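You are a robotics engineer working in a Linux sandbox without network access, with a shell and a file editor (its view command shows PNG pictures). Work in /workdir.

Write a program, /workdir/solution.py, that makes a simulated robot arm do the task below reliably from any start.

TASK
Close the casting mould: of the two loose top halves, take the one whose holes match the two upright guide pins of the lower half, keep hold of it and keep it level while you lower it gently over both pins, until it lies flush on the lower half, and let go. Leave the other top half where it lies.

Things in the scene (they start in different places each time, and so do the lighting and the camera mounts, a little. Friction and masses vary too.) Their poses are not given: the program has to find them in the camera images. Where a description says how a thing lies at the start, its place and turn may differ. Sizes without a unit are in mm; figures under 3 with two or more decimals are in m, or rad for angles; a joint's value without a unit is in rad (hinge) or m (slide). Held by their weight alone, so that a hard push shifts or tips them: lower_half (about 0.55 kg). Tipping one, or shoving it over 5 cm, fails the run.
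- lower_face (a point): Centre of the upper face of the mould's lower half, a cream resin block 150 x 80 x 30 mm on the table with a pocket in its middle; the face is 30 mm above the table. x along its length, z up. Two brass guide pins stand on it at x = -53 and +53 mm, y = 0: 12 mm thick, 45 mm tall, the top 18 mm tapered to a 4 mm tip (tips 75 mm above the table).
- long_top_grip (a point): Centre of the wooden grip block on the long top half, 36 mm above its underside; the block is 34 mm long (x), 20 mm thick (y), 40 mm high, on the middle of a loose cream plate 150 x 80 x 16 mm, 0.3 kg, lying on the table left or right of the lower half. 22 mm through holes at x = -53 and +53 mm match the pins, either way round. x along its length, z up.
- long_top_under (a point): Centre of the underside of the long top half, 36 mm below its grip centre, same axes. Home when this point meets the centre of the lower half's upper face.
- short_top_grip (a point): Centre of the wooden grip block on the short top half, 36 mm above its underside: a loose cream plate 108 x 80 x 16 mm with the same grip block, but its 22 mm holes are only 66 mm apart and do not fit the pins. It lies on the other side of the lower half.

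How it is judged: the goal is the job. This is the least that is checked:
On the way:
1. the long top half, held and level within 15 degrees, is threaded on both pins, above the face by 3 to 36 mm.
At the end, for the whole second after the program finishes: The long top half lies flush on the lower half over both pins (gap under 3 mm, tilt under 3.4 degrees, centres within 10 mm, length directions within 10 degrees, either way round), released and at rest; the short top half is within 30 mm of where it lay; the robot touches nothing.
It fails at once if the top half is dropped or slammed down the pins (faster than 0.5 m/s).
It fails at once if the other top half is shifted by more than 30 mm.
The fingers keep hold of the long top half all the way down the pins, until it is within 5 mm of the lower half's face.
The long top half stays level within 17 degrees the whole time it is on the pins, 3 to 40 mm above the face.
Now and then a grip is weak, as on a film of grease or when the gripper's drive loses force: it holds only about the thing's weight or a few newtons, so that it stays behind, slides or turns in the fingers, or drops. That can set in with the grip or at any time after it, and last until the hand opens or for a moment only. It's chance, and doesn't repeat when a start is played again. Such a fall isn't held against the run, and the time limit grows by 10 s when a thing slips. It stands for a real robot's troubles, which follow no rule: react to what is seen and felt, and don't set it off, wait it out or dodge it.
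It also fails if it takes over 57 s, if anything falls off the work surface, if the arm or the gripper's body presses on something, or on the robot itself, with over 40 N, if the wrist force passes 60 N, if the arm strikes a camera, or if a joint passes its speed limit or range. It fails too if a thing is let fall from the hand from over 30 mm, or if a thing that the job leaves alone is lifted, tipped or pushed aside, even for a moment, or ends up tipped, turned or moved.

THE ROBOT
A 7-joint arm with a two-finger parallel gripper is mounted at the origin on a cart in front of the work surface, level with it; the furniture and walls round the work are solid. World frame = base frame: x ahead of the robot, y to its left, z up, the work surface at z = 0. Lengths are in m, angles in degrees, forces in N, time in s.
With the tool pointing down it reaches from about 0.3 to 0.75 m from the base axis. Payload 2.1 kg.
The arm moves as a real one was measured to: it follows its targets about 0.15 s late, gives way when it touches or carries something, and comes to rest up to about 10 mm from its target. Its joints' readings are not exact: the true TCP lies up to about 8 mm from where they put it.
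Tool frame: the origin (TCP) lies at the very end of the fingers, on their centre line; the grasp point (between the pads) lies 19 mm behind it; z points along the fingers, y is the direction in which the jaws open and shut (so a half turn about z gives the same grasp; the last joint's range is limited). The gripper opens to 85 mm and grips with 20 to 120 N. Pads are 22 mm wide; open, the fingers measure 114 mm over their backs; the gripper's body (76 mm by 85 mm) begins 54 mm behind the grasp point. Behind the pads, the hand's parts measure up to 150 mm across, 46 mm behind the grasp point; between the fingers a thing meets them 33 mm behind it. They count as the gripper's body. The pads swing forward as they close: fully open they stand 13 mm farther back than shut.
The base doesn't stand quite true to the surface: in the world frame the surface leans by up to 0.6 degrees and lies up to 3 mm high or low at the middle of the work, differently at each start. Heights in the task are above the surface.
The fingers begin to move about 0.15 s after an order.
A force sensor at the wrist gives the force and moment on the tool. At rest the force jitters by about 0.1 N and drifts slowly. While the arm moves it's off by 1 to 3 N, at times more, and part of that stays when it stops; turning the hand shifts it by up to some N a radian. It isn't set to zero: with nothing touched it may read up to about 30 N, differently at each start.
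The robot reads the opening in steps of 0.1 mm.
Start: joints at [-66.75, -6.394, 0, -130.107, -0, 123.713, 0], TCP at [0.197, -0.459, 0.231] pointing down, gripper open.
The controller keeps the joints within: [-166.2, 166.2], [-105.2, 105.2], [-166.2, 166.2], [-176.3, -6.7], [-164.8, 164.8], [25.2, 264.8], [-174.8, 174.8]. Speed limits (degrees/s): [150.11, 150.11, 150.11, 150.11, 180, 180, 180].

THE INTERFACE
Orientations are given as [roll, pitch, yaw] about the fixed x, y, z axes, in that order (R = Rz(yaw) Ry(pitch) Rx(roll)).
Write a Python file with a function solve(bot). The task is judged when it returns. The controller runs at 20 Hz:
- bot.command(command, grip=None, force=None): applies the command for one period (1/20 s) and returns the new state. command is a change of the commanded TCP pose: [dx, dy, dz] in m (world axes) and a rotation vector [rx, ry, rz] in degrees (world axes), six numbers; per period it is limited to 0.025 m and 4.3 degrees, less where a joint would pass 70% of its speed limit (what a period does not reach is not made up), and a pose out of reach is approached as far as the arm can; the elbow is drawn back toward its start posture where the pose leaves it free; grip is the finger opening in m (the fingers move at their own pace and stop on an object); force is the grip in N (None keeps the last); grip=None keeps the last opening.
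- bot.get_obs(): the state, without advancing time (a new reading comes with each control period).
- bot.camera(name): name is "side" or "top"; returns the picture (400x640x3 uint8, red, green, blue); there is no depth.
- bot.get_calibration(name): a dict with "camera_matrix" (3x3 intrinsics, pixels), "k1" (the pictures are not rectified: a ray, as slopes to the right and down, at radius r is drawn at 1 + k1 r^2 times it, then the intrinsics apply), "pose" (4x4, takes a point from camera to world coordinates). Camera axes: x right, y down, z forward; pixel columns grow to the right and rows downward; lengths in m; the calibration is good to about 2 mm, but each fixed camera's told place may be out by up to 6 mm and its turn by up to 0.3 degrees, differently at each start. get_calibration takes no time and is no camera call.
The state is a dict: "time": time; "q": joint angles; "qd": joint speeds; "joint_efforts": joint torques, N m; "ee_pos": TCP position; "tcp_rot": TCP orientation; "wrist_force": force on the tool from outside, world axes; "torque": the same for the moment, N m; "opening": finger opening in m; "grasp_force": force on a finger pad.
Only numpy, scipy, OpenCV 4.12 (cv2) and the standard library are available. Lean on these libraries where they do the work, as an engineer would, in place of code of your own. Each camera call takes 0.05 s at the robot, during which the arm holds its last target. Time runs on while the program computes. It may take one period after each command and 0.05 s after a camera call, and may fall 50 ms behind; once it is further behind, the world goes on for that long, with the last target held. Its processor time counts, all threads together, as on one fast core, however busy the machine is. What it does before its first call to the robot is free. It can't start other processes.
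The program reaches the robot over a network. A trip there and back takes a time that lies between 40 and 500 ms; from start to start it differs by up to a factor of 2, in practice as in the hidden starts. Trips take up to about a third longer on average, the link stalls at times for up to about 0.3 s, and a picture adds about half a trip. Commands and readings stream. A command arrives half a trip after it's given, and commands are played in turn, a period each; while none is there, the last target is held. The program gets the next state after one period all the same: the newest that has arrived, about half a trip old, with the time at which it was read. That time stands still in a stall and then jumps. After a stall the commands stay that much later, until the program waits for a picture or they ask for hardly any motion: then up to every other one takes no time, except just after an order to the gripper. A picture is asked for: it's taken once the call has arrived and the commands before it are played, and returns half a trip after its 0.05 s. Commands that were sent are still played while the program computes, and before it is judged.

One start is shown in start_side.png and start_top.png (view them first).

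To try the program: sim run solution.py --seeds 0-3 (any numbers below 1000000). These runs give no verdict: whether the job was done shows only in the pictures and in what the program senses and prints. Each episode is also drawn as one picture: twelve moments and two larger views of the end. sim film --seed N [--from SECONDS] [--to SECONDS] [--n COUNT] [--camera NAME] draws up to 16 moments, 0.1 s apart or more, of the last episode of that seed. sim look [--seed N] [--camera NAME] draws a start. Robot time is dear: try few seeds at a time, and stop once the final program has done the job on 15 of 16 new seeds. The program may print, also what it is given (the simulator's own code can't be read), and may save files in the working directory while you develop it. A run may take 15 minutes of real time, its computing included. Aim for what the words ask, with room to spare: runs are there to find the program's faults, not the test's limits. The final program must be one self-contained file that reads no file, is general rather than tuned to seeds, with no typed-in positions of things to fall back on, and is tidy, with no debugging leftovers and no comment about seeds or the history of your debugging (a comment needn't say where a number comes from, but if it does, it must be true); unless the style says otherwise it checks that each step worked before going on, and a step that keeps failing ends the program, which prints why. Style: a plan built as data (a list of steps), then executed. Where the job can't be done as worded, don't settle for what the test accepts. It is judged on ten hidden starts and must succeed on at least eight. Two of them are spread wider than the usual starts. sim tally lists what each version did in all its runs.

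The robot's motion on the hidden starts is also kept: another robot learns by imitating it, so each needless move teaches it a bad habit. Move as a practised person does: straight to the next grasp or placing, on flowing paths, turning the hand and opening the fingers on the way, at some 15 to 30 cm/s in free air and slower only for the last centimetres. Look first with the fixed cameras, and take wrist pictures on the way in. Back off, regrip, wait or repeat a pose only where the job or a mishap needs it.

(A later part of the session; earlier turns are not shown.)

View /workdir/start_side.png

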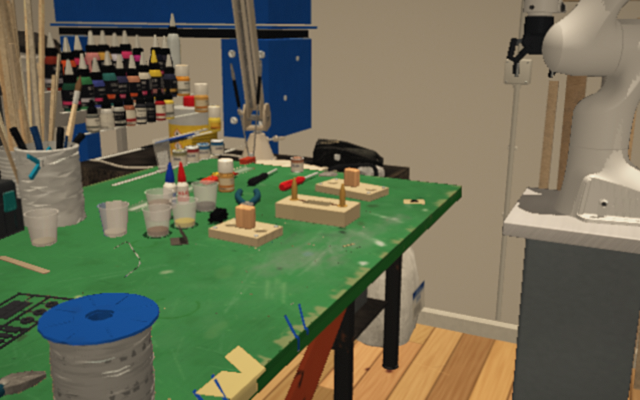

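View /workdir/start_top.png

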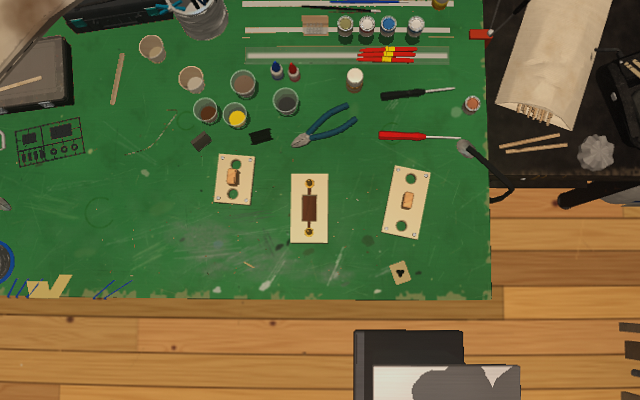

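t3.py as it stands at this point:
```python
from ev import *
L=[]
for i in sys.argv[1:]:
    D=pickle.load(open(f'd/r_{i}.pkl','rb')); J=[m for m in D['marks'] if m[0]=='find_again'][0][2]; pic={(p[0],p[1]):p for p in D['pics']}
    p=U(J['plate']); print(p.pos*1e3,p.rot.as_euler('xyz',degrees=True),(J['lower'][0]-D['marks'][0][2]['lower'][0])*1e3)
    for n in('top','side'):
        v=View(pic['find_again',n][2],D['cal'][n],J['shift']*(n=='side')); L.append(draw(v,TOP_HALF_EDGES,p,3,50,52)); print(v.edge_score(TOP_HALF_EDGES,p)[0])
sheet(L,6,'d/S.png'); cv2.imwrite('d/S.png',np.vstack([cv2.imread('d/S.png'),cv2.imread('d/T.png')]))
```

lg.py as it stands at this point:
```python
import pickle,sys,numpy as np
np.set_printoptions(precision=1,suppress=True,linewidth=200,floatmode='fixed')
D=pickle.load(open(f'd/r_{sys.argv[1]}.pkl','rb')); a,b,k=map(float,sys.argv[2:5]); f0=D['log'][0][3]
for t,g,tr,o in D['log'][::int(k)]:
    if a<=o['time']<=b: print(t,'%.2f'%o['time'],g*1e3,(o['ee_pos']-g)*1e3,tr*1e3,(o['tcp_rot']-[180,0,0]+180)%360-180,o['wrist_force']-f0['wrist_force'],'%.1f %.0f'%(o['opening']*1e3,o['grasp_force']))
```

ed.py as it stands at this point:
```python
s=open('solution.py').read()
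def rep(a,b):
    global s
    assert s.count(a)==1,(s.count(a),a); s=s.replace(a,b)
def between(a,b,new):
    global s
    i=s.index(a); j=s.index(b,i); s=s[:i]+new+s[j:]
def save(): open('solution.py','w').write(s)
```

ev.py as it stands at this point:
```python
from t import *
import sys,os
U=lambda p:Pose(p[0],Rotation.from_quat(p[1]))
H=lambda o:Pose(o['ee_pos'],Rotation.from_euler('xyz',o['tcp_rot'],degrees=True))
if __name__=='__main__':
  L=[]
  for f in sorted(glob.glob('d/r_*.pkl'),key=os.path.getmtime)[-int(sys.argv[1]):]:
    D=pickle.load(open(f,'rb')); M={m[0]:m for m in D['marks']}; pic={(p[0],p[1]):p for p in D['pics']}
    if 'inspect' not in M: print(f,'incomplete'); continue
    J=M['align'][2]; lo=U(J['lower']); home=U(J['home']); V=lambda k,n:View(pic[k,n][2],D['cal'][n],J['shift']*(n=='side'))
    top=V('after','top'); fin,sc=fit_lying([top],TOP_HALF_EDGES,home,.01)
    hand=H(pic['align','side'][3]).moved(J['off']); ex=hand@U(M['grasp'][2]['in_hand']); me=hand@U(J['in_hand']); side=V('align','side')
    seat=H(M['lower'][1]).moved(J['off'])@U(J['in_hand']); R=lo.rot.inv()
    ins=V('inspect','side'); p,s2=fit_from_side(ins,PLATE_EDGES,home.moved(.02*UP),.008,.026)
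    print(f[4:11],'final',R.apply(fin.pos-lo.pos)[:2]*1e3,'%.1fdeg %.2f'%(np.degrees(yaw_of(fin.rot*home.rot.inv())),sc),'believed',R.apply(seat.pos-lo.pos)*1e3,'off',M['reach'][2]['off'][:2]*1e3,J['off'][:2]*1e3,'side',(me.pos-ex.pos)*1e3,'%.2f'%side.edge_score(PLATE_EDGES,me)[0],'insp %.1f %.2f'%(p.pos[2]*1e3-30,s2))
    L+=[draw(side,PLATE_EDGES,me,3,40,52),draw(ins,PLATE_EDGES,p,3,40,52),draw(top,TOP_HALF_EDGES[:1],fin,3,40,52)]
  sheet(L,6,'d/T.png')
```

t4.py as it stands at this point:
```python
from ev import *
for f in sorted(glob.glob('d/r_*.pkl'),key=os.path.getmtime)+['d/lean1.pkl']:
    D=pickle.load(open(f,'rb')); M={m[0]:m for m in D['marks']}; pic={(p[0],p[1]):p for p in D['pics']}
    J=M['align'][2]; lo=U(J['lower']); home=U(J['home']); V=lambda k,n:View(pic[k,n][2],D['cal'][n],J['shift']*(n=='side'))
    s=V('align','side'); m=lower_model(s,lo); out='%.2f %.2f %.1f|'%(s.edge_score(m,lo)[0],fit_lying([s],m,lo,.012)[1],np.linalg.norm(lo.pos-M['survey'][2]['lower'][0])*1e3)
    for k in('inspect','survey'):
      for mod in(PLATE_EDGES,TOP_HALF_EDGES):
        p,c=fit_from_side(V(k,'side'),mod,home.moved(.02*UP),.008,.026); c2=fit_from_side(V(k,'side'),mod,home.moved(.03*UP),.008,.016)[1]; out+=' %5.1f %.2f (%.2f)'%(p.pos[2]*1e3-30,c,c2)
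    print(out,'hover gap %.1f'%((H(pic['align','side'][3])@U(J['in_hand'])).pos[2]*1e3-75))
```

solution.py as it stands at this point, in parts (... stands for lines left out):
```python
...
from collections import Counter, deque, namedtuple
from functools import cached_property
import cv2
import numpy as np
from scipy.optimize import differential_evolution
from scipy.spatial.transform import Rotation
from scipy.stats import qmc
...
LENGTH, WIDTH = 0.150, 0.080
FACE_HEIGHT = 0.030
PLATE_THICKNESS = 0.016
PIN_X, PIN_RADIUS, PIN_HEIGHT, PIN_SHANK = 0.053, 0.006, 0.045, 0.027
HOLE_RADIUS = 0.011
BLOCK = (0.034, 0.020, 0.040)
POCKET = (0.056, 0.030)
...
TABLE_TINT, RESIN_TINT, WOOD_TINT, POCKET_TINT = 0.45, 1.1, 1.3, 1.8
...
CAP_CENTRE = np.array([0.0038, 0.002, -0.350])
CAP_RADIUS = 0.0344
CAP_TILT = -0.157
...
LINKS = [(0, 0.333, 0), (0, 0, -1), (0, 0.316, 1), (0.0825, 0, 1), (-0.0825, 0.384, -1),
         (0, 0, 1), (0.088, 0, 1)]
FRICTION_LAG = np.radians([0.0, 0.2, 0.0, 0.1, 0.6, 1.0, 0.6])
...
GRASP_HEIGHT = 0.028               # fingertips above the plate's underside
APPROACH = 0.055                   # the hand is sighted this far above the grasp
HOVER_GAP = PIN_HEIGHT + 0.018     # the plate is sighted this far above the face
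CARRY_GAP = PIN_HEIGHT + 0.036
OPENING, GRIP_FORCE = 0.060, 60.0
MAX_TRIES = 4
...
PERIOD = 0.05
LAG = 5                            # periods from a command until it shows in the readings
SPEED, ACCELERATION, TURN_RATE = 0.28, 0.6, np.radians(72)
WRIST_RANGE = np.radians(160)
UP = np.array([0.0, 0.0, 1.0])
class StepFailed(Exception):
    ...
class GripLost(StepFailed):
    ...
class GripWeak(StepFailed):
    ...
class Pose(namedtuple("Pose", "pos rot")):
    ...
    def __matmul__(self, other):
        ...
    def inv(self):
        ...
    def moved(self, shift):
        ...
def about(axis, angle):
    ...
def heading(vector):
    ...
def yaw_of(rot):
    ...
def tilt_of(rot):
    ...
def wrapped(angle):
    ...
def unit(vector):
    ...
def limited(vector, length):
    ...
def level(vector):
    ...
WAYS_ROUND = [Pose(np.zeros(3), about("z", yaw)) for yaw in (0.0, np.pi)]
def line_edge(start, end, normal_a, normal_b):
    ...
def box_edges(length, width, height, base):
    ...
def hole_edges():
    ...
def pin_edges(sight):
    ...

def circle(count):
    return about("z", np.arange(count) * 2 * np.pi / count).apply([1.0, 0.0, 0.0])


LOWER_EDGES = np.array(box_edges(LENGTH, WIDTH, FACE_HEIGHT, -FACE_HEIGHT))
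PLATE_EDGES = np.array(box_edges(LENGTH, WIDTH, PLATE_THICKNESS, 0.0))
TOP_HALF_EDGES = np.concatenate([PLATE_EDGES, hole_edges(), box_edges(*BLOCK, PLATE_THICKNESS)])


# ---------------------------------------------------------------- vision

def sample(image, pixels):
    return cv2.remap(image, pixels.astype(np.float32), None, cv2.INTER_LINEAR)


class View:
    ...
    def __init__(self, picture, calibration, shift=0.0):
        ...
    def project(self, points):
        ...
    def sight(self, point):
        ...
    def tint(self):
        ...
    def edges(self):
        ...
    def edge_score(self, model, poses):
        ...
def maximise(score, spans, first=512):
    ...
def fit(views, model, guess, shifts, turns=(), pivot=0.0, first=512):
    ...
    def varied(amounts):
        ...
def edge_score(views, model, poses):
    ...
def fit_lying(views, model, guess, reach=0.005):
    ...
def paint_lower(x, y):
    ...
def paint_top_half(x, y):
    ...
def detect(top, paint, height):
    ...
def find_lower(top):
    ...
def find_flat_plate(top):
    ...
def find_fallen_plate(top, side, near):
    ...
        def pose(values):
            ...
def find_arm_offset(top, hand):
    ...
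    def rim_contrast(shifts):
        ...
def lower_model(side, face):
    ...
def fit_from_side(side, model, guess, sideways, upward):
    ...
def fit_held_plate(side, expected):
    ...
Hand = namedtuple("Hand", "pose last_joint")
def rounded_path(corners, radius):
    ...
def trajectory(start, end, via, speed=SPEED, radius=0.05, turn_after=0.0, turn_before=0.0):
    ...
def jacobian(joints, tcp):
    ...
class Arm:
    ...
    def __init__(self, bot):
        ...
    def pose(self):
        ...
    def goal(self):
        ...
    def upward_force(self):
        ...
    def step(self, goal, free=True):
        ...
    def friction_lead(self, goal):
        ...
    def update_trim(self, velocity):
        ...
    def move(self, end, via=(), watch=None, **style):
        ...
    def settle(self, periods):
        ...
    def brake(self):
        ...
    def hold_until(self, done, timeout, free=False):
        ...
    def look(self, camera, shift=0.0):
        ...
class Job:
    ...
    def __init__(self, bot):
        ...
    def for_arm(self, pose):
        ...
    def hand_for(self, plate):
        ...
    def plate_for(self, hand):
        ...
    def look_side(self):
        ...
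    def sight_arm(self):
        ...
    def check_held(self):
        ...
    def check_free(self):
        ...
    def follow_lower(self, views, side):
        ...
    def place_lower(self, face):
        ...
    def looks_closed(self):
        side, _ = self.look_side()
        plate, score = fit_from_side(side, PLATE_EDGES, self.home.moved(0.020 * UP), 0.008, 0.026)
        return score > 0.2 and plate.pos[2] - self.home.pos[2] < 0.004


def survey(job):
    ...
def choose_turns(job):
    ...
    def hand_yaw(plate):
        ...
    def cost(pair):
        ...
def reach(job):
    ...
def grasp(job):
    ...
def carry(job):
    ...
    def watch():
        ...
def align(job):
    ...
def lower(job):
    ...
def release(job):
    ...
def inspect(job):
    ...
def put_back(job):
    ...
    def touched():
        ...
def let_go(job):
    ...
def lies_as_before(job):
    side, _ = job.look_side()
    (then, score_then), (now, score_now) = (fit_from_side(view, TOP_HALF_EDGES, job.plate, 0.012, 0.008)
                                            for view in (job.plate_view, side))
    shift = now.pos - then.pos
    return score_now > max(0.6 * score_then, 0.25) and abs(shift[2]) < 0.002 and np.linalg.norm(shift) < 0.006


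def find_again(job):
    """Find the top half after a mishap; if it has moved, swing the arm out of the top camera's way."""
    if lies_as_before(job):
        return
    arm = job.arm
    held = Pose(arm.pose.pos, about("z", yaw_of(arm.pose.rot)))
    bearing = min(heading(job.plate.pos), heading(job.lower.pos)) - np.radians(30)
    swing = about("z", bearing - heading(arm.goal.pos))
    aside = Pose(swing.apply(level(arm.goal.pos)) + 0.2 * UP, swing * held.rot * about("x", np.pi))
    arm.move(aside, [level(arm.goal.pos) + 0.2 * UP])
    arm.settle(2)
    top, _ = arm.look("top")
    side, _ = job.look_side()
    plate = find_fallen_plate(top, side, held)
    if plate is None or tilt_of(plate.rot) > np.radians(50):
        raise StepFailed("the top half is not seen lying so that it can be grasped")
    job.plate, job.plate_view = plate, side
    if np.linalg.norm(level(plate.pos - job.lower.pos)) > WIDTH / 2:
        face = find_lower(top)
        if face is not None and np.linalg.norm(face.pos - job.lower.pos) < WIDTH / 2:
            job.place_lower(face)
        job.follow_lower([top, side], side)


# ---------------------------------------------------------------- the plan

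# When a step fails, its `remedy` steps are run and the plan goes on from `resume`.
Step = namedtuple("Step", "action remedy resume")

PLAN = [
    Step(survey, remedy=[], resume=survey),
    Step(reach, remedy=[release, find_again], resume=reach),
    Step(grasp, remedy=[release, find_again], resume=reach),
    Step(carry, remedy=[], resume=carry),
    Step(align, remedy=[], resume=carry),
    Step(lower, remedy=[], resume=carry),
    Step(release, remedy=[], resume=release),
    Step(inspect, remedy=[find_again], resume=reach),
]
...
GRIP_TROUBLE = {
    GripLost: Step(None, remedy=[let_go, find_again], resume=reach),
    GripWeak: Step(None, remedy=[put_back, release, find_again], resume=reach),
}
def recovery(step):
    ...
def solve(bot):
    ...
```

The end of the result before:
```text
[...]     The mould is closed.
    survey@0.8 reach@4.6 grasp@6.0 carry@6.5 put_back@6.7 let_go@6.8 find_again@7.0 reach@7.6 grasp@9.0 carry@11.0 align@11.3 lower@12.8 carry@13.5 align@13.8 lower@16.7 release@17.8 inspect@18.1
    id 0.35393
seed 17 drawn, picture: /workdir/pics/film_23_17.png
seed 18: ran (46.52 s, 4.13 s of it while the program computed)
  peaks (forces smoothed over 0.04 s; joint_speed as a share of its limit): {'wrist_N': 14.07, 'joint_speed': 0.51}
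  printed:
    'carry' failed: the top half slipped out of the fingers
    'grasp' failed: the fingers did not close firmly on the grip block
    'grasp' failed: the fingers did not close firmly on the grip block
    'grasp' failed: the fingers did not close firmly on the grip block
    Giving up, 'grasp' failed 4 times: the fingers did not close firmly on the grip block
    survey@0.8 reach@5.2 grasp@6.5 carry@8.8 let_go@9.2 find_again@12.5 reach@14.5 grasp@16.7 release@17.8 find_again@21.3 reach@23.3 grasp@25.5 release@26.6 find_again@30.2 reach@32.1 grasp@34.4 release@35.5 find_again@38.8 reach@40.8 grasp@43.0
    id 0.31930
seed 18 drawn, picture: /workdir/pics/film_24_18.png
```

```bash
cd /workdir; sed -i 's/; cv2.imwrite.*//; s/3,50,52/6,50,52/; s/sheet(L,6/sheet(L,2/' t3.py; python3 t3.py 0.31930; python3 lg.py 0.31930 14.3 16 2; python3 lg.py 0.35393 5.9 7 1;  python3 lg.py 0.35393 12.2 17 3
```

View /workdir/d/S.png

View /workdir/pics/film_24_18.png

```text
1.16.1
[617.4 154.3  13. ] [ -3.6   0.  -15.5] [0. 0. 0.]
0.17546045940268332
0.18143775302078527
reach 14.30 [620.3 160.0  95.8] [-6.0  3.0 12.4] [1.9 0.9 1.0] [ -2.7   0.8 -15.3] [-0.2  0.6 -0.2] 60.0 0
grasp 14.54 [620.4 159.8  95.0] [-2.2 -0.5 -2.5] [2.6 0.4 1.1] [ -2.7   0.8 -15.6] [-0.0 -1.6  0.0] 60.0 0
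grasp 14.64 [620.8 158.3  89.7] [-0.5  1.7  4.7] [2.8 0.5 1.6] [ -2.6   0.5 -15.6] [-0.2 -0.5  0.3] 60.0 0
grasp 14.74 [621.2 156.6  82.1] [-0.4  4.2 12.9] [2.7 0.4 1.8] [ -2.6   0.4 -15.5] [-0.5 -0.8 -0.3] 60.0 0
grasp 14.84 [621.4 155.1  74.4] [-0.9  4.4 18.8] [2.6 0.3 1.9] [ -2.9   0.5 -15.5] [-0.1 -0.5  0.9] 60.0 0
grasp 14.94 [621.6 154.0  66.7] [-1.3  3.3 20.9] [2.7 0.2 1.9] [ -3.2   0.5 -15.5] [ 0.2 -0.8  0.0] 60.0 0
grasp 15.04 [621.7 153.0  59.0] [-1.2  2.2 19.8] [2.8 0.3 1.9] [ -3.4   0.6 -15.6] [-0.1 -1.7  0.1] 60.0 0
grasp 15.14 [621.7 152.2  51.2] [-0.9  1.6 18.1] [2.9 0.4 1.9] [ -3.5   0.6 -15.5] [ 0.4 -0.8 -0.2] 60.0 0
grasp 15.24 [621.6 151.7  43.8] [-0.5  1.5 16.9] [3.1 0.5 1.9] [ -3.6   0.5 -15.5] [-0.0 -0.7 -0.2] 60.0 0
grasp 15.35 [621.6 151.5  41.0] [-0.2  1.2 11.6] [3.2 0.5 1.9] [ -3.6   0.4 -15.5] [-0.1 -1.0 -0.1] 60.0 0
grasp 15.45 [621.6 151.5  41.0] [-0.0  0.8  4.8] [3.2 0.5 2.0] [ -3.6   0.3 -15.5] [-0.1 -0.8  0.3] 60.0 0
grasp 15.54 [621.6 151.5  41.0] [0.4 0.6 0.9] [3.2 0.4 2.0] [ -3.7   0.2 -15.4] [-0.0 -0.6 -0.5] 60.0 0
grasp 15.64 [621.6 151.5  41.0] [1.0 0.6 0.1] [3.1 0.3 2.0] [ -3.7   0.1 -15.4] [ 0.1 -0.6  0.0] 49.3 0
grasp 15.74 [621.6 151.5  41.0] [1.6 0.6 0.3] [2.9 0.2 2.0] [ -3.7  -0.1 -15.4] [ 0.2 -0.8  0.2] 34.3 0
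grasp 15.84 [621.6 151.5  41.0] [1.9 0.4 0.3] [2.7 0.1 2.0] [ -3.8  -0.2 -15.3] [-0.0 -0.7 -0.0] 19.3 0
grasp 15.95 [621.6 151.5  41.0] [ 2.0 -0.0  0.2] [2.7 0.1 2.0] [ -3.8  -0.2 -15.3] [ 0.0 -0.7  0.4] 2.9 0
grasp 5.92 [448.4 348.7  28.0] [ 2.4  0.6 -0.1] [ 2.8  3.9 -0.9] [ -0.0  -0.6 -34.6] [-0.2 -0.2  0.2] 30.5 0
grasp 5.97 [448.4 348.7  28.0] [ 2.9  0.8 -0.2] [ 2.8  3.9 -0.9] [ -0.0  -0.7 -34.6] [0.1 0.3 0.3] 23.0 0
grasp 6.02 [448.4 348.7  28.0] [3.7 1.3 0.5] [ 2.8  3.9 -0.9] [  0.1  -0.8 -34.7] [ 0.4  0.5 -1.0] 19.3 59
carry 6.07 [448.4 348.7  28.9] [ 3.8  1.7 -0.4] [ 2.8  3.9 -0.9] [  0.1  -0.8 -34.9] [-0.3  0.6 -2.8] 19.3 59
carry 6.12 [448.4 348.7  30.9] [ 3.7  1.7 -2.8] [ 2.4  3.8 -1.0] [  0.0  -0.8 -34.9] [-1.4 -1.3  3.2] 19.3 60
carry 6.17 [448.4 348.7  34.6] [ 3.9  1.9 -6.5] [ 2.0  3.6 -1.0] [  0.0  -0.7 -35.0] [-1.9 -1.4  4.5] 19.3 60
carry 6.22 [448.4 348.7  39.7] [  4.3   2.4 -11.5] [ 1.6  3.4 -1.0] [  0.1  -0.7 -35.0] [-1.8 -1.3  4.7] 19.3 61
carry 6.27 [448.4 348.7  46.3] [  4.2   2.4 -18.1] [ 1.2  3.2 -1.0] [  0.1  -0.7 -35.0] [-0.3 -0.4  2.3] 19.6 39
carry 6.32 [448.4 348.7  54.3] [  4.2   2.5 -26.2] [ 0.7  2.9 -1.0] [  0.1  -0.5 -35.1] [0.1 0.4 0.0] 19.7 28
carry 6.37 [448.4 348.7  63.8] [  4.1   2.7 -35.4] [ 0.2  2.6 -1.0] [  0.1  -0.4 -35.1] [-0.0 -0.1 -2.5] 19.7 27
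carry 6.42 [448.4 348.7  74.8] [  4.0   2.8 -45.7] [-0.2  2.3 -1.0] [  0.2  -0.1 -35.0] [-0.2 -0.6 -2.9] 19.7 26
carry 6.47 [448.4 348.7  87.2] [  3.9   2.9 -56.0] [-0.6  2.0 -0.9] [  0.2   0.1 -35.0] [-0.2 -0.3 -3.3] 19.7 24
carry 6.52 [448.4 348.7  96.6] [  4.0   2.9 -61.2] [-1.1  1.7 -0.9] [  0.2   0.3 -35.0] [-0.8 -0.7 -3.8] 19.7 21
carry 6.57 [448.4 348.7 103.0] [  4.2   2.8 -60.8] [-1.1  1.7 -0.9] [  0.2   0.3 -34.9] [-0.6 -0.2 -3.5] 19.7 17
carry 6.62 [448.4 348.7 106.5] [  4.8   2.6 -54.7] [-1.1  1.7 -0.9] [  0.1   0.3 -34.9] [-0.5 -0.0 -2.6] 19.6 14
carry 6.67 [448.4 348.7 106.9] [  5.3   2.3 -43.3] [-1.1  1.7 -0.9] [  0.1   0.2 -34.8] [ 1.5  3.1 -4.5] 17.8 5
put_back 6.72 [448.4 348.7 106.0] [  6.1   2.8 -28.9] [-1.1  1.7 -0.9] [  0.3   0.1 -34.7] [-0.5  0.3 -0.3] 9.8 0
let_go 6.77 [448.4 348.7 106.0] [  5.8   2.6 -15.9] [-1.6  1.5 -0.9] [  0.3  -0.1 -34.7] [-0.7 -1.0  0.5] 1.9 0
reach 7.00 [448.4 348.7 105.1] [-0.5  0.4  3.9] [-2.2  1.2 -0.9] [ -0.1  -0.2 -34.4] [-0.2  0.4 -0.2] 4.8 0
lower 12.24 [437.0 105.4 103.9] [-3.0  0.2  9.3] [3.4 0.9 2.2] [ 0.3 -0.1 -6.0] [-0.7 -0.1 -3.9] 19.3 59
lower 12.39 [437.0 105.4  97.3] [-2.5  0.3 10.0] [4.4 0.8 2.2] [ 0.2 -0.1 -6.0] [-0.4 -0.6 -4.0] 19.3 59
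lower 12.54 [437.0 105.4  89.8] [-1.8  0.2 11.5] [5.1 0.8 2.3] [ 0.1 -0.0 -6.0] [-0.8 -0.3 -3.5] 19.3 59
carry 12.88 [437.0 105.4  90.1] [1.0 0.7 9.6] [5.3 0.6 2.1] [ 0.2 -0.5 -6.0] [-3.6 -0.7  9.9] 19.3 61
carry 13.03 [437.0 105.4 101.0] [ 1.1  0.7 -1.3] [ 4.9  0.4 -0.6] [ 0.2 -0.5 -6.0] [-3.4 -0.9  9.8] 19.3 61
carry 13.18 [437.0 105.4 112.3] [  1.4   0.8 -12.4] [ 4.6  0.2 -1.7] [ 0.2 -0.5 -6.0] [-2.2 -0.8  4.3] 19.3 60
carry 13.32 [437.0 105.4 118.4] [  1.6   0.8 -17.7] [ 4.1 -0.1 -1.9] [ 0.2 -0.3 -6.1] [-0.7 -0.6 -3.9] 19.3 59
carry 13.47 [437.0 105.4 118.4] [  2.8   1.3 -14.5] [ 3.5 -0.3 -1.5] [ 0.1 -0.0 -6.1] [-0.6 -0.4 -3.8] 19.3 59
lower 13.98 [437.0  96.4 118.4] [ 2.5 10.1 -9.9] [ 2.7 -0.7  0.6] [-0.0  0.2 -6.3] [-0.5 -0.3 -4.0] 19.3 59
lower 14.13 [436.9  91.9 116.9] [ 3.2 12.3 -8.3] [ 2.1 -0.9  3.2] [-0.1  0.2 -6.4] [-0.5  0.2 -4.2] 19.3 59
lower 14.28 [436.9  91.3 115.4] [ 5.5  5.1 -5.1] [ 1.9 -1.1  5.7] [-0.2 -0.1 -6.8] [-0.8 -0.4 -4.0] 19.3 59
lower 14.43 [436.9  91.2 113.9] [ 6.7  1.4 -1.2] [ 1.1 -1.3  7.2] [-0.1 -0.3 -6.9] [-0.6 -0.5 -3.7] 19.3 59
lower 14.58 [436.9  91.2 112.4] [6.1 1.3 0.9] [-1.0 -1.6  8.1] [-0.1 -0.4 -6.9] [-0.5 -0.3 -3.8] 19.3 59
lower 14.73 [436.9  91.2 110.4] [4.5 1.0 1.9] [-2.7 -2.0  8.5] [-0.1 -0.2 -6.7] [-0.6 -0.0 -3.7] 19.3 59
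lower 14.79 [436.9  91.2 106.0] [3.6 0.8 5.7] [-3.7 -2.3  8.7] [-0.2 -0.2 -6.6] [-0.6 -0.2 -4.1] 19.3 59
lower 15.03 [436.9  91.2  99.5] [-0.2 -0.0  9.8] [-3.9 -2.3  8.9] [-0.3  0.2 -6.5] [-0.6 -0.6 -4.0] 19.3 59
lower 15.18 [436.9  91.2  92.0] [-1.8 -0.6 16.1] [-3.7 -2.3  8.7] [-0.3  0.4 -6.4] [-0.4 -0.2 -3.6] 19.3 59
lower 15.33 [436.9  91.2  84.5] [-4.9 -1.5 20.9] [-3.0 -2.1  8.2] [-0.4  0.6 -6.4] [-0.3 -0.4 -3.6] 19.3 59
lower 15.48 [436.9  91.2  77.0] [-7.2 -2.3 23.8] [-1.7 -1.6  7.5] [-0.3  0.4 -6.4] [-0.3 -0.2 -3.3] 19.3 59
lower 15.63 [436.9  91.2  69.5] [-7.7 -2.6 24.1] [ 0.6 -0.9  6.8] [-0.3  0.2 -6.3] [-0.7 -0.1 -3.7] 19.3 59
lower 15.78 [436.9  91.2  62.3] [-6.1 -2.4 22.9] [ 2.9 -0.1  6.2] [-0.3 -0.1 -6.3] [-0.1 -0.2 -3.5] 19.3 59
lower 15.93 [436.9  91.2  57.5] [-4.7 -2.2 19.1] [3.4 0.1 6.0] [-0.3 -0.3 -6.3] [-0.4 -0.1 -4.2] 19.3 59
lower 16.08 [436.9  91.2  54.3] [-3.7 -2.2 13.9] [3.4 0.1 6.0] [-0.3 -0.4 -6.2] [-0.2 -0.4 -4.4] 19.3 59
lower 16.23 [436.9  91.2  51.6] [-2.9 -2.1 10.1] [3.4 0.1 6.0] [-0.3 -0.4 -6.2] [-0.6 -0.3 -4.2] 19.3 59
lower 16.38 [436.9  91.2  48.9] [-2.3 -2.1  9.2] [3.4 0.1 6.0] [-0.3 -0.5 -6.2] [-0.6 -0.2 -3.7] 19.3 59
lower 16.53 [436.9  91.2  46.2] [-2.1 -2.1  9.9] [3.4 0.1 6.0] [-0.3 -0.5 -6.2] [-0.6 -0.3 -3.7] 19.3 59
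lower 16.68 [436.9  91.2  43.5] [-1.6 -2.1 11.8] [3.4 0.1 6.0] [-0.3 -0.6 -6.2] [-0.7 -0.6 -0.5] 19.3 59
release 16.83 [436.9  91.2  42.6] [-1.5 -2.1 12.6] [3.4 0.1 6.0] [-0.3 -0.6 -6.1] [-1.7 -0.7  2.7] 19.3 59
release 16.98 [436.9  91.2  42.6] [-1.3 -2.0 12.5] [3.4 0.1 6.0] [-0.3 -0.6 -6.1] [-2.4 -0.8  5.9] 19.3 60
```

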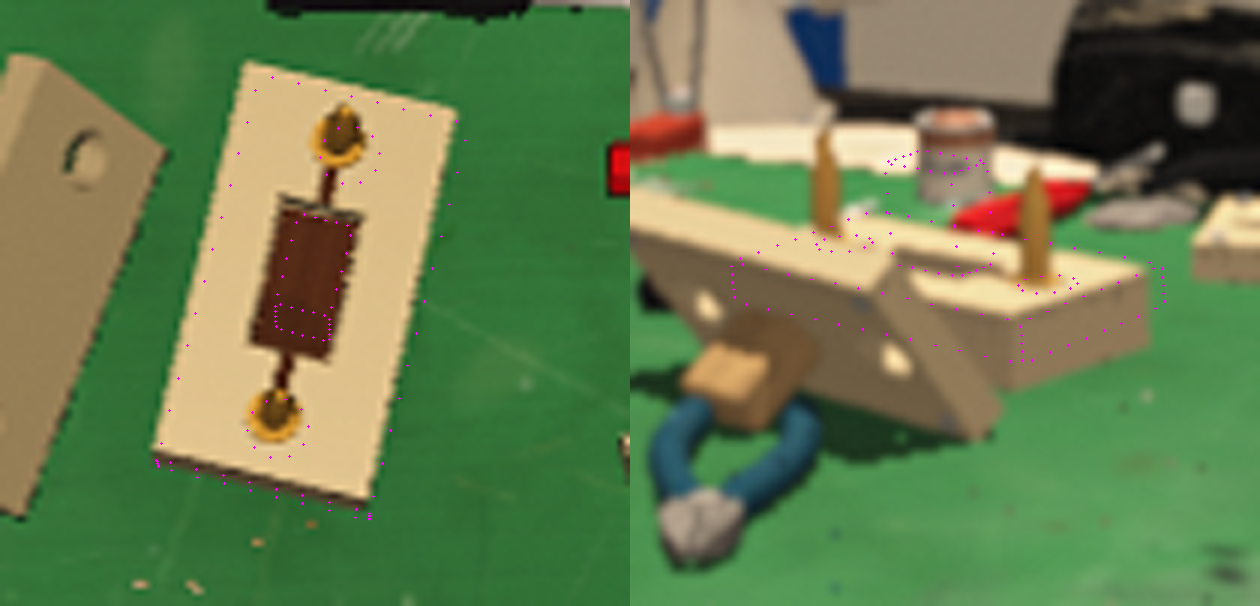

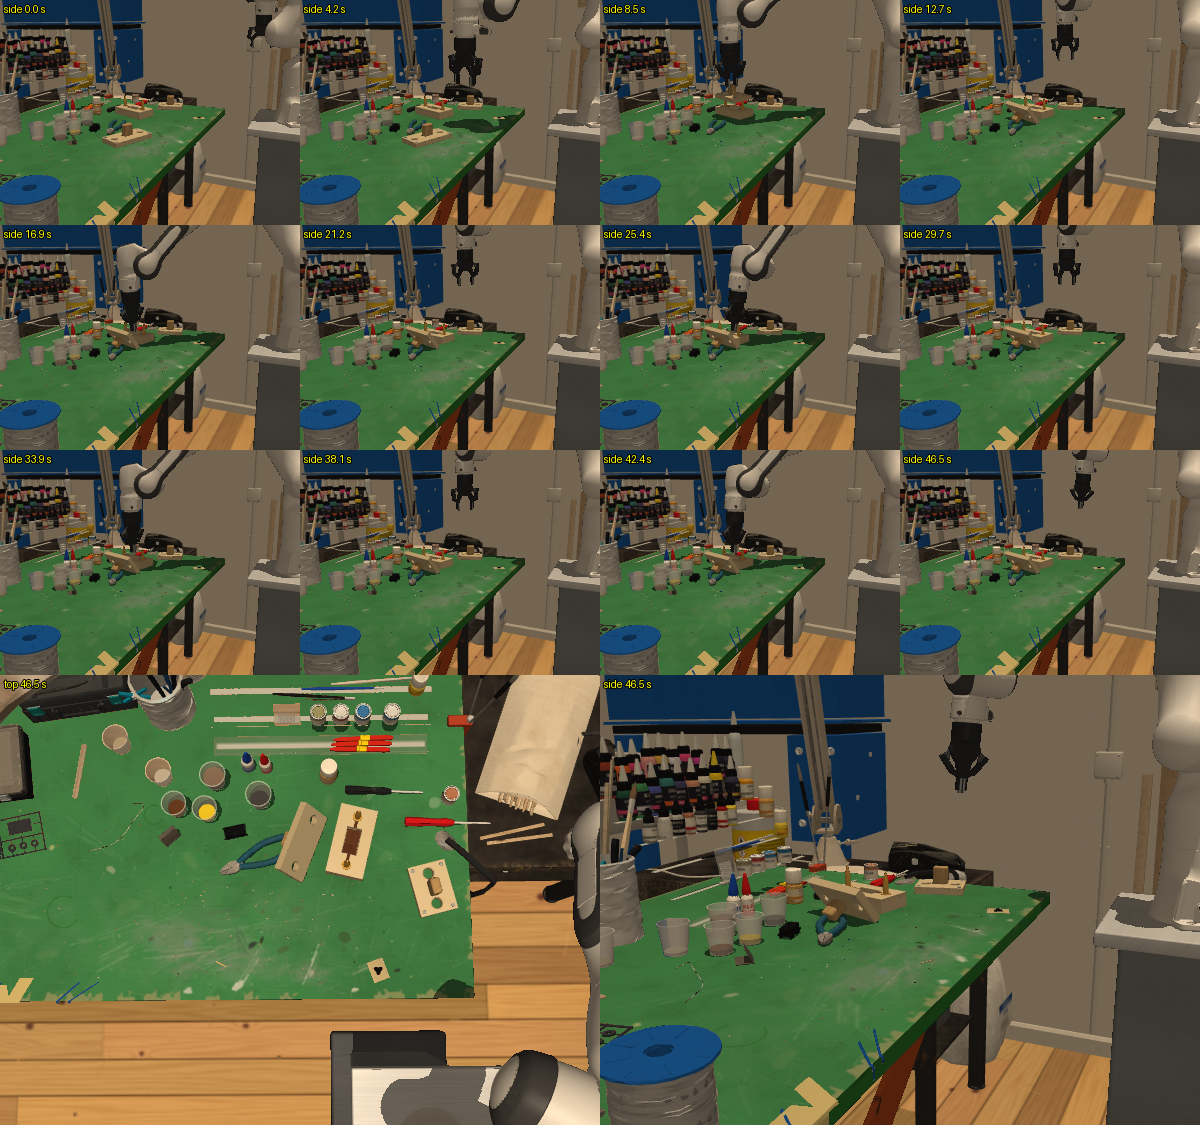

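```bash
cd /workdir; mv d/r_0.31930.pkl d/flip.pkl; cat > e4.py <<'E'
from ed import *
rep('''box_edges(*BLOCK, PLATE_THICKNESS)])
''','''box_edges(*BLOCK, PLATE_THICKNESS)])
UPPER_EDGES = TOP_HALF_EDGES[TOP_HALF_EDGES[:, 0, 2] > 0]    # those a bare lower half cannot mimic
''')
rep('''fit_from_side(side, PLATE_EDGES, self.home.moved(0.020 * UP), 0.008, 0.026)
        return score > 0.2 and plate.pos[2] - self.home.pos[2] < 0.004''','''fit_from_side(side, UPPER_EDGES, self.home.moved(0.020 * UP), 0.008, 0.026)
        return score > 0.2 and abs(plate.pos[2] - self.home.pos[2]) < 0.004''')
save()
E
python3 e4.py; sed -i 's/for mod in(PLATE_EDGES,TOP_HALF_EDGES)/for mod in(UPPER_EDGES,)/' t4.py; python3 t4.py
cat > t5.py <<'E'
from ev import *
for f in ['flip','r_0.33175','r_0.36794','r_0.32975']:
    D=pickle.load(open(f'd/{f}.pkl','rb')); J=[m for m in D['marks'] if m[0]=='find_again'][0][2]; P=[p for p in D['pics'] if p[0]=='find_again'][1:3]
    top,side=[View(p[2],D['cal'][p[1]],J['shift']*(p[1]=='side')) for p in P]; p=U(J['plate'])
    print(f,edge_score([top,side],TOP_HALF_EDGES[::2],p)[0],sample(top.tint,top.project((p.pos+p.rot.apply(.056*UP))[None,None]))[0,0])
E
python3 t5.py
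sed -i "s/s.D\['log'\].append/o['cmd']=tuple(x.copy() for x in (s.job.arm.commanded.pos,s.job.arm.commanded.rot.as_quat(),s.job.arm.goal.rot.as_quat(),s.job.arm.joint_lead)); &/" harness.txt
cat solution.py harness.txt > dev.py; sim run dev.py --seeds 18,19,21 | grep -v drawn; python3 ev.py 3
cat > fr2.py <<'E'
exec(open('fr.py').read().split('runs=[]')[0])
D=pickle.load(open('d/r_0.31930.pkl','rb')); L=D['log']
for i in range(5,len(L),3):
    t,g,tr,o=L[i]
    if t in('after',) or o['time']<4: continue
    c=L[i-5][3]['cmd']; e=np.r_[c[0]-o['ee_pos'],(R.from_quat(c[1])*R.from_euler('xyz',o['tcp_rot'],degrees=True).inv()).as_rotvec()]
    print(t[:3],'%.2f'%o['time'],np.degrees(np.linalg.pinv(jac(o))@e).round(1)[[1,3,4,5]],o['qd'].round(0)[[1,3,4,5]],np.degrees(c[3])[[1,3,4,5]].round(1),((o['ee_pos']-L[i-5][1])*1e3).round(0))
E
python3 fr2.py
```

```text
1.16.1
0.71 0.72 0.0|  -0.7 0.35 (0.13)  -0.1 0.15 (0.12) hover gap 24.1
0.68 0.68 0.0|   0.5 0.38 (0.13)  11.6 0.16 (0.16) hover gap 22.8
0.58 0.59 0.0|  -2.5 0.33 (0.09)  29.5 0.19 (0.19) hover gap 10.7
0.67 0.67 0.0|   0.2 0.42 (0.11)  43.9 0.16 (0.16) hover gap 15.4
0.65 0.67 0.0|  -1.1 0.44 (0.09)   5.2 0.12 (0.06) hover gap 18.2
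0.62 0.63 0.0|  -0.2 0.44 (0.08)  -2.5 0.17 (0.15) hover gap 19.5
0.65 0.66 0.0|   1.7 0.40 (0.07)   6.8 0.15 (0.12) hover gap 21.4
0.73 0.73 0.0|  -1.2 0.47 (0.08) -16.6 0.33 (0.10) hover gap 20.0
0.67 0.68 0.0|   0.1 0.36 (0.10)  19.3 0.17 (0.17) hover gap 16.8
0.63 0.63 8.2|  -1.0 0.45 (0.10)   7.2 0.12 (0.12) hover gap 13.3
0.63 0.64 2.2|   0.5 0.33 (0.13)  15.8 0.14 (0.14) hover gap 8.7
0.66 0.66 0.0|   0.3 0.42 (0.15) -10.2 0.24 (0.14) hover gap 15.5
0.61 0.63 0.0|   1.4 0.31 (0.13)  43.8 0.17 (0.17) hover gap 18.1
0.59 0.63 0.0|   0.8 0.43 (0.18)  46.1 0.18 (0.18) hover gap 12.2
0.61 0.61 0.0|   0.9 0.35 (0.09)  -9.9 0.21 (0.11) hover gap 8.3
-0.01 0.04 0.0|  24.8 0.13 (0.13)   6.8 0.15 (0.12) hover gap 22.8
1.16.1
flip 0.4866693676695132 1.8
r_0.33175 0.6253143529380223 1.3649325
r_0.36794 0.7089115246338247 1.3169538
r_0.32975 0.6469782246971083 1.3027267
seed 18: ran (15.82 s, 0.49 s of it while the program computed)
  peaks (forces smoothed over 0.04 s; joint_speed as a share of its limit): {'wrist_N': 9.17, 'joint_speed': 0.51}
  printed:
    The mould is closed.
    survey@0.8 reach@5.2 grasp@6.5 carry@9.0 align@9.3 lower@11.3 release@12.3 inspect@12.4
    id 0.31930
seed 19: ran (14.92 s, 0.47 s of it while the program computed)
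  peaks (forces smoothed over 0.04 s; joint_speed as a share of its limit): {'wrist_N': 5.8, 'joint_speed': 0.4}
  printed:
    The mould is closed.
    survey@0.8 reach@4.7 grasp@6.1 carry@8.1 align@8.4 lower@10.5 release@11.5 inspect@11.7
    id 0.33344
seed 21: ran (14.96 s, 0.49 s of it while the program computed)
  peaks (forces smoothed over 0.04 s; joint_speed as a share of its limit): {'wrist_N': 7.44, 'joint_speed': 0.39}
  printed:
    The mould is closed.
    survey@0.8 reach@4.6 grasp@6.0 carry@8.0 align@8.4 lower@10.1 release@11.1 inspect@11.3
    id 0.37125
3 run
1.16.1
0.37125 final [-3.4  1.2] 0.4deg 0.80 believed [-2.4 -1.7  1.2] off [-3.8  2.7] [0.  2.2] side [-0.3  0.1  0.2] 0.39 insp -0.4 0.34
0.31930 final [-3.6  0.5] 0.3deg 0.84 believed [-0.7 -0.2 -0.4] off [-1.4 -0.7] [-3.2  4.1] side [ 0.5 -0.1 -1.4] 0.48 insp -2.1 0.29
0.33344 final [-0.4  0.6] 0.4deg 0.88 believed [ 0.8  0.9 -0.8] off [-2.5  2. ] [0.1 5.6] side [-1.1  0.4  3.2] 0.60 insp -0.3 0.43
rea 4.05 [ 14.7   8.7 -14.1   1.4] [ 53.  34. -71.   1.] [ 0.2  0.1 -0.5  1. ] [-22. -56.   9.]
rea 4.21 [ 17.1  10.  -17.5  -1.6] [ 59.  40. -64.   0.] [ 0.2  0.1 -0.6  1. ] [-19. -53.  12.]
rea 4.35 [ 16.   11.6 -15.4  -4.7] [ 54.  43. -43.  -3.] [ 0.2  0.1 -0.6  1. ] [-17. -50.  14.]
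rea 4.50 [ 13.4  12.3 -10.9  -6.2] [ 48.  48. -26. -11.] [ 0.2  0.1 -0.6  0.3] [-17. -48.  16.]
rea 4.65 [11.4 11.7 -7.9 -5.2] [ 43.  49. -12. -17.] [ 0.2  0.1 -0.6  0. ] [-18. -41.  20.]
rea 4.80 [ 7.8  8.2 -5.  -2.1] [38. 42. -4. -1.] [ 0.2  0.1 -0.6  0.9] [-15. -21.  19.]
gra 5.31 [-0.1  0.7  0.3 -0.9] [-0.  3.  1.  0.] [ 0.2  0.1 -0.6  1. ] [  4.   2. -15.]
gra 5.46 [ 0.2  0.9  0.2 -1.2] [ 0. -0.  5. -0.] [ 0.2  0.1 -0.6  1. ] [  4.   2. -14.]
gra 5.61 [ 0.5  1.   0.2 -0.5] [2. 0. 6. 0.] [ 0.2  0.1 -0.6  1. ] [  3.  -1. -10.]
gra 5.76 [0.6 0.8 0.1 0.6] [5. 0. 6. 1.] [ 0.2  0.1 -0.6  1. ] [-1. -4. -8.]
gra 5.91 [0.5 0.7 0.1 1. ] [6. 0. 5. 9.] [ 0.2  0.1 -0.6  1. ] [-3. -5. -8.]
gra 6.06 [0.5 0.7 0.1 1. ] [ 6. -0.  5. 10.] [ 0.2  0.1 -0.6  1. ] [-3. -5. -8.]
gra 6.21 [0.6 0.8 0.  1. ] [2. 0. 6. 6.] [ 0.2  0.1 -0.6  1. ] [-2. -4. -7.]
gra 6.36 [0.6 0.5 0.1 1.1] [-0.  3.  7.  0.] [ 0.2  0.1 -0.6  1. ] [ 1. -1. -5.]
gra 6.51 [ 0.4  0.  -0.1  1.4] [-2.  3.  1. -2.] [ 0.2  0.1 -0.6  1. ] [ 2.  2. -3.]
car 6.66 [ 0.2 -0.3  0.   1.5] [-1.  0.  5.  0.] [ 0.2  0.1 -0.6  1. ] [ 2.  3. -3.]
car 6.81 [-0.1 -0.4  0.   1.2] [-1.  0.  8. -0.] [ 0.1  0.1 -0.5  0.6] [ 2.  3. -4.]
car 6.97 [-1.2 -1.   0.1 -0.6] [-10.  -0.  10.  -8.] [-0.2  0.   0.2 -0.8] [ 2.  5. -8.]
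car 7.11 [-1.6 -1.5  0.2 -0.8] [-24.   0.  10. -21.] [-0.2 -0.1  0.5 -1. ] [ 3.  6. -8.]
car 7.26 [-1.1 -1.6  0.5 -0.3] [-28.  -1.   6. -25.] [-0.2 -0.1  0.6 -1. ] [ 4.  4. -2.]
car 7.41 [-0.6 -1.5  1.   0.3] [-20. -13.  -0.  -8.] [-0.2 -0.1  0.2 -1. ] [ 4. -2.  2.]
car 7.56 [-1.1 -1.5  1.   0.6] [ -8. -12.  -0.   0.] [-0.2 -0.1 -0.5 -0.6] [ 6. -9. -3.]
car 7.71 [-1.7 -1.9  1.1  2.2] [ -4. -10.   1.   6.] [-0.2 -0.1 -0.6  0.8] [  9. -14.  -7.]
car 7.86 [-2.  -2.2  1.1  2.2] [-6. -9.  1.  3.] [-0.2 -0.1 -0.6  1. ] [ 10. -13.  -8.]
car 8.01 [-1.9 -2.2  1.2  2.2] [-7. -7.  1.  1.] [-0.2 -0.1 -0.6  1. ] [  9. -13.  -5.]
car 8.16 [-1.8 -2.1  1.2  2.2] [-5. -5.  1.  1.] [-0.2 -0.1 -0.6  1. ] [  8. -13.  -2.]
car 8.31 [-1.7 -2.   1.2  2.1] [-2. -2.  1.  1.] [-0.2 -0.1 -0.6  1. ] [  8. -14.  -0.]
car 8.46 [-1.6 -1.8  1.2  1.9] [-0. -0.  0.  1.] [-0.2 -0.1 -0.6  1. ] [  7. -14.   0.]
car 8.61 [-1.4 -1.5  1.1  1.7] [ 0. -0.  2.  1.] [-0.2 -0.1 -0.6  1. ] [  5. -15.   0.]
car 8.76 [-0.6 -0.7  1.   1.6] [ 2. -2.  3.  4.] [ 0.  -0.1 -0.6  1. ] [  0. -16.   1.]
car 8.91 [-0.1 -0.1  1.   1.5] [ 7. -2.  1.  8.] [ 0.2 -0.1 -0.6  1. ] [ -4. -11.   0.]
low 9.35 [-0.4 -0.1  0.4  0.9] [-0. -0.  0. -0.] [ 0.2 -0.1 -0.6  1. ] [-5. -4. -2.]
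low 9.51 [-0.4 -0.1  0.8  0.4] [-0. -1. -0. 10.] [ 0.2 -0.1 -0.6  1. ] [-1. -4. -2.]
low 9.65 [-1.3 -1.4  0.3  1.8] [-0. -3. -0.  6.] [-0.1 -0.1 -0.6  1. ] [ 1. -1. -0.]
low 9.80 [-0.8 -0.7  0.5  1.6] [ 0. -7.  1.  6.] [ 0.1 -0.1 -0.6  1. ] [-1. -1. -0.]
low 9.95 [-0.3 -0.2  0.5  1.5] [ 3. -4.  1.  7.] [ 0.2 -0.1 -0.6  1. ] [-4. -1.  0.]
low 10.10 [-0.2 -0.1  0.5  1.4] [ 5. -1.  1.  7.] [ 0.2 -0.1 -0.6  1. ] [-4. -1. -0.]
low 10.25 [-0.3 -0.1  0.5  1.4] [5. 0. 1. 7.] [ 0.2 -0.1 -0.6  1. ] [-4. -1. -0.]
low 10.40 [-0.2  0.1  0.5  1.2] [5. 0. 1. 5.] [ 0.2 -0.1 -0.6  1. ] [-2. -1.  0.]
low 10.55 [-0.1  0.2  0.4  1.2] [5. 0. 1. 5.] [ 0.2 -0.1 -0.6  1. ] [-2. -1. -0.]
low 10.70 [-0.1  0.2  0.4  1.3] [ 5. -0.  1.  5.] [ 0.2 -0.1 -0.6  1. ] [-2. -0.  0.]
low 10.85 [-0.1  0.1  0.4  1.3] [ 3. -0.  1.  3.] [ 0.2 -0.1 -0.6  1. ] [-2. -0.  0.]
low 11.00 [-0.   0.1  0.4  1.3] [1. 0. 1. 2.] [ 0.2 -0.1 -0.6  1. ] [-1. -0.  1.]
low 11.15 [0.1 0.1 0.4 1.4] [-0.  0.  1.  1.] [ 0.2 -0.1 -0.6  1. ] [-1. -0.  2.]
low 11.30 [0.3 0.1 0.4 1.6] [0. 0. 1. 1.] [ 0.2 -0.1 -0.6  1. ] [-1.  0.  5.]
rel 11.45 [0.6 0.1 0.5 1.8] [ 0. -0.  1.  0.] [ 0.2 -0.1 -0.6  1. ] [-1.  0.  7.]
rel 11.60 [0.7 0.1 0.4 1.8] [ 2. -0.  2.  2.] [ 0.2 -0.1 -0.6  1. ] [-0.  0.  8.]
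rel 11.75 [0.5 0.1 0.4 1.6] [ 1. -0.  1.  1.] [ 0.2 -0.1 -0.6  1. ] [-0.  0.  6.]
rel 11.90 [0.3 0.1 0.3 1.1] [-0.  1.  2. -0.] [ 0.1 -0.1 -0.6  0.6] [-0.  0.  5.]
rel 12.05 [-0.6 -0.2  0.5 -1. ] [-7.  3.  3. -8.] [-0.2 -0.1 -0.2 -0.8] [3. 2. 1.]
rel 12.20 [-0.9 -0.6  0.7 -1.3] [-18.   3.   3. -20.] [-0.2 -0.1  0.2 -1. ] [ 6.  2. -0.]
```

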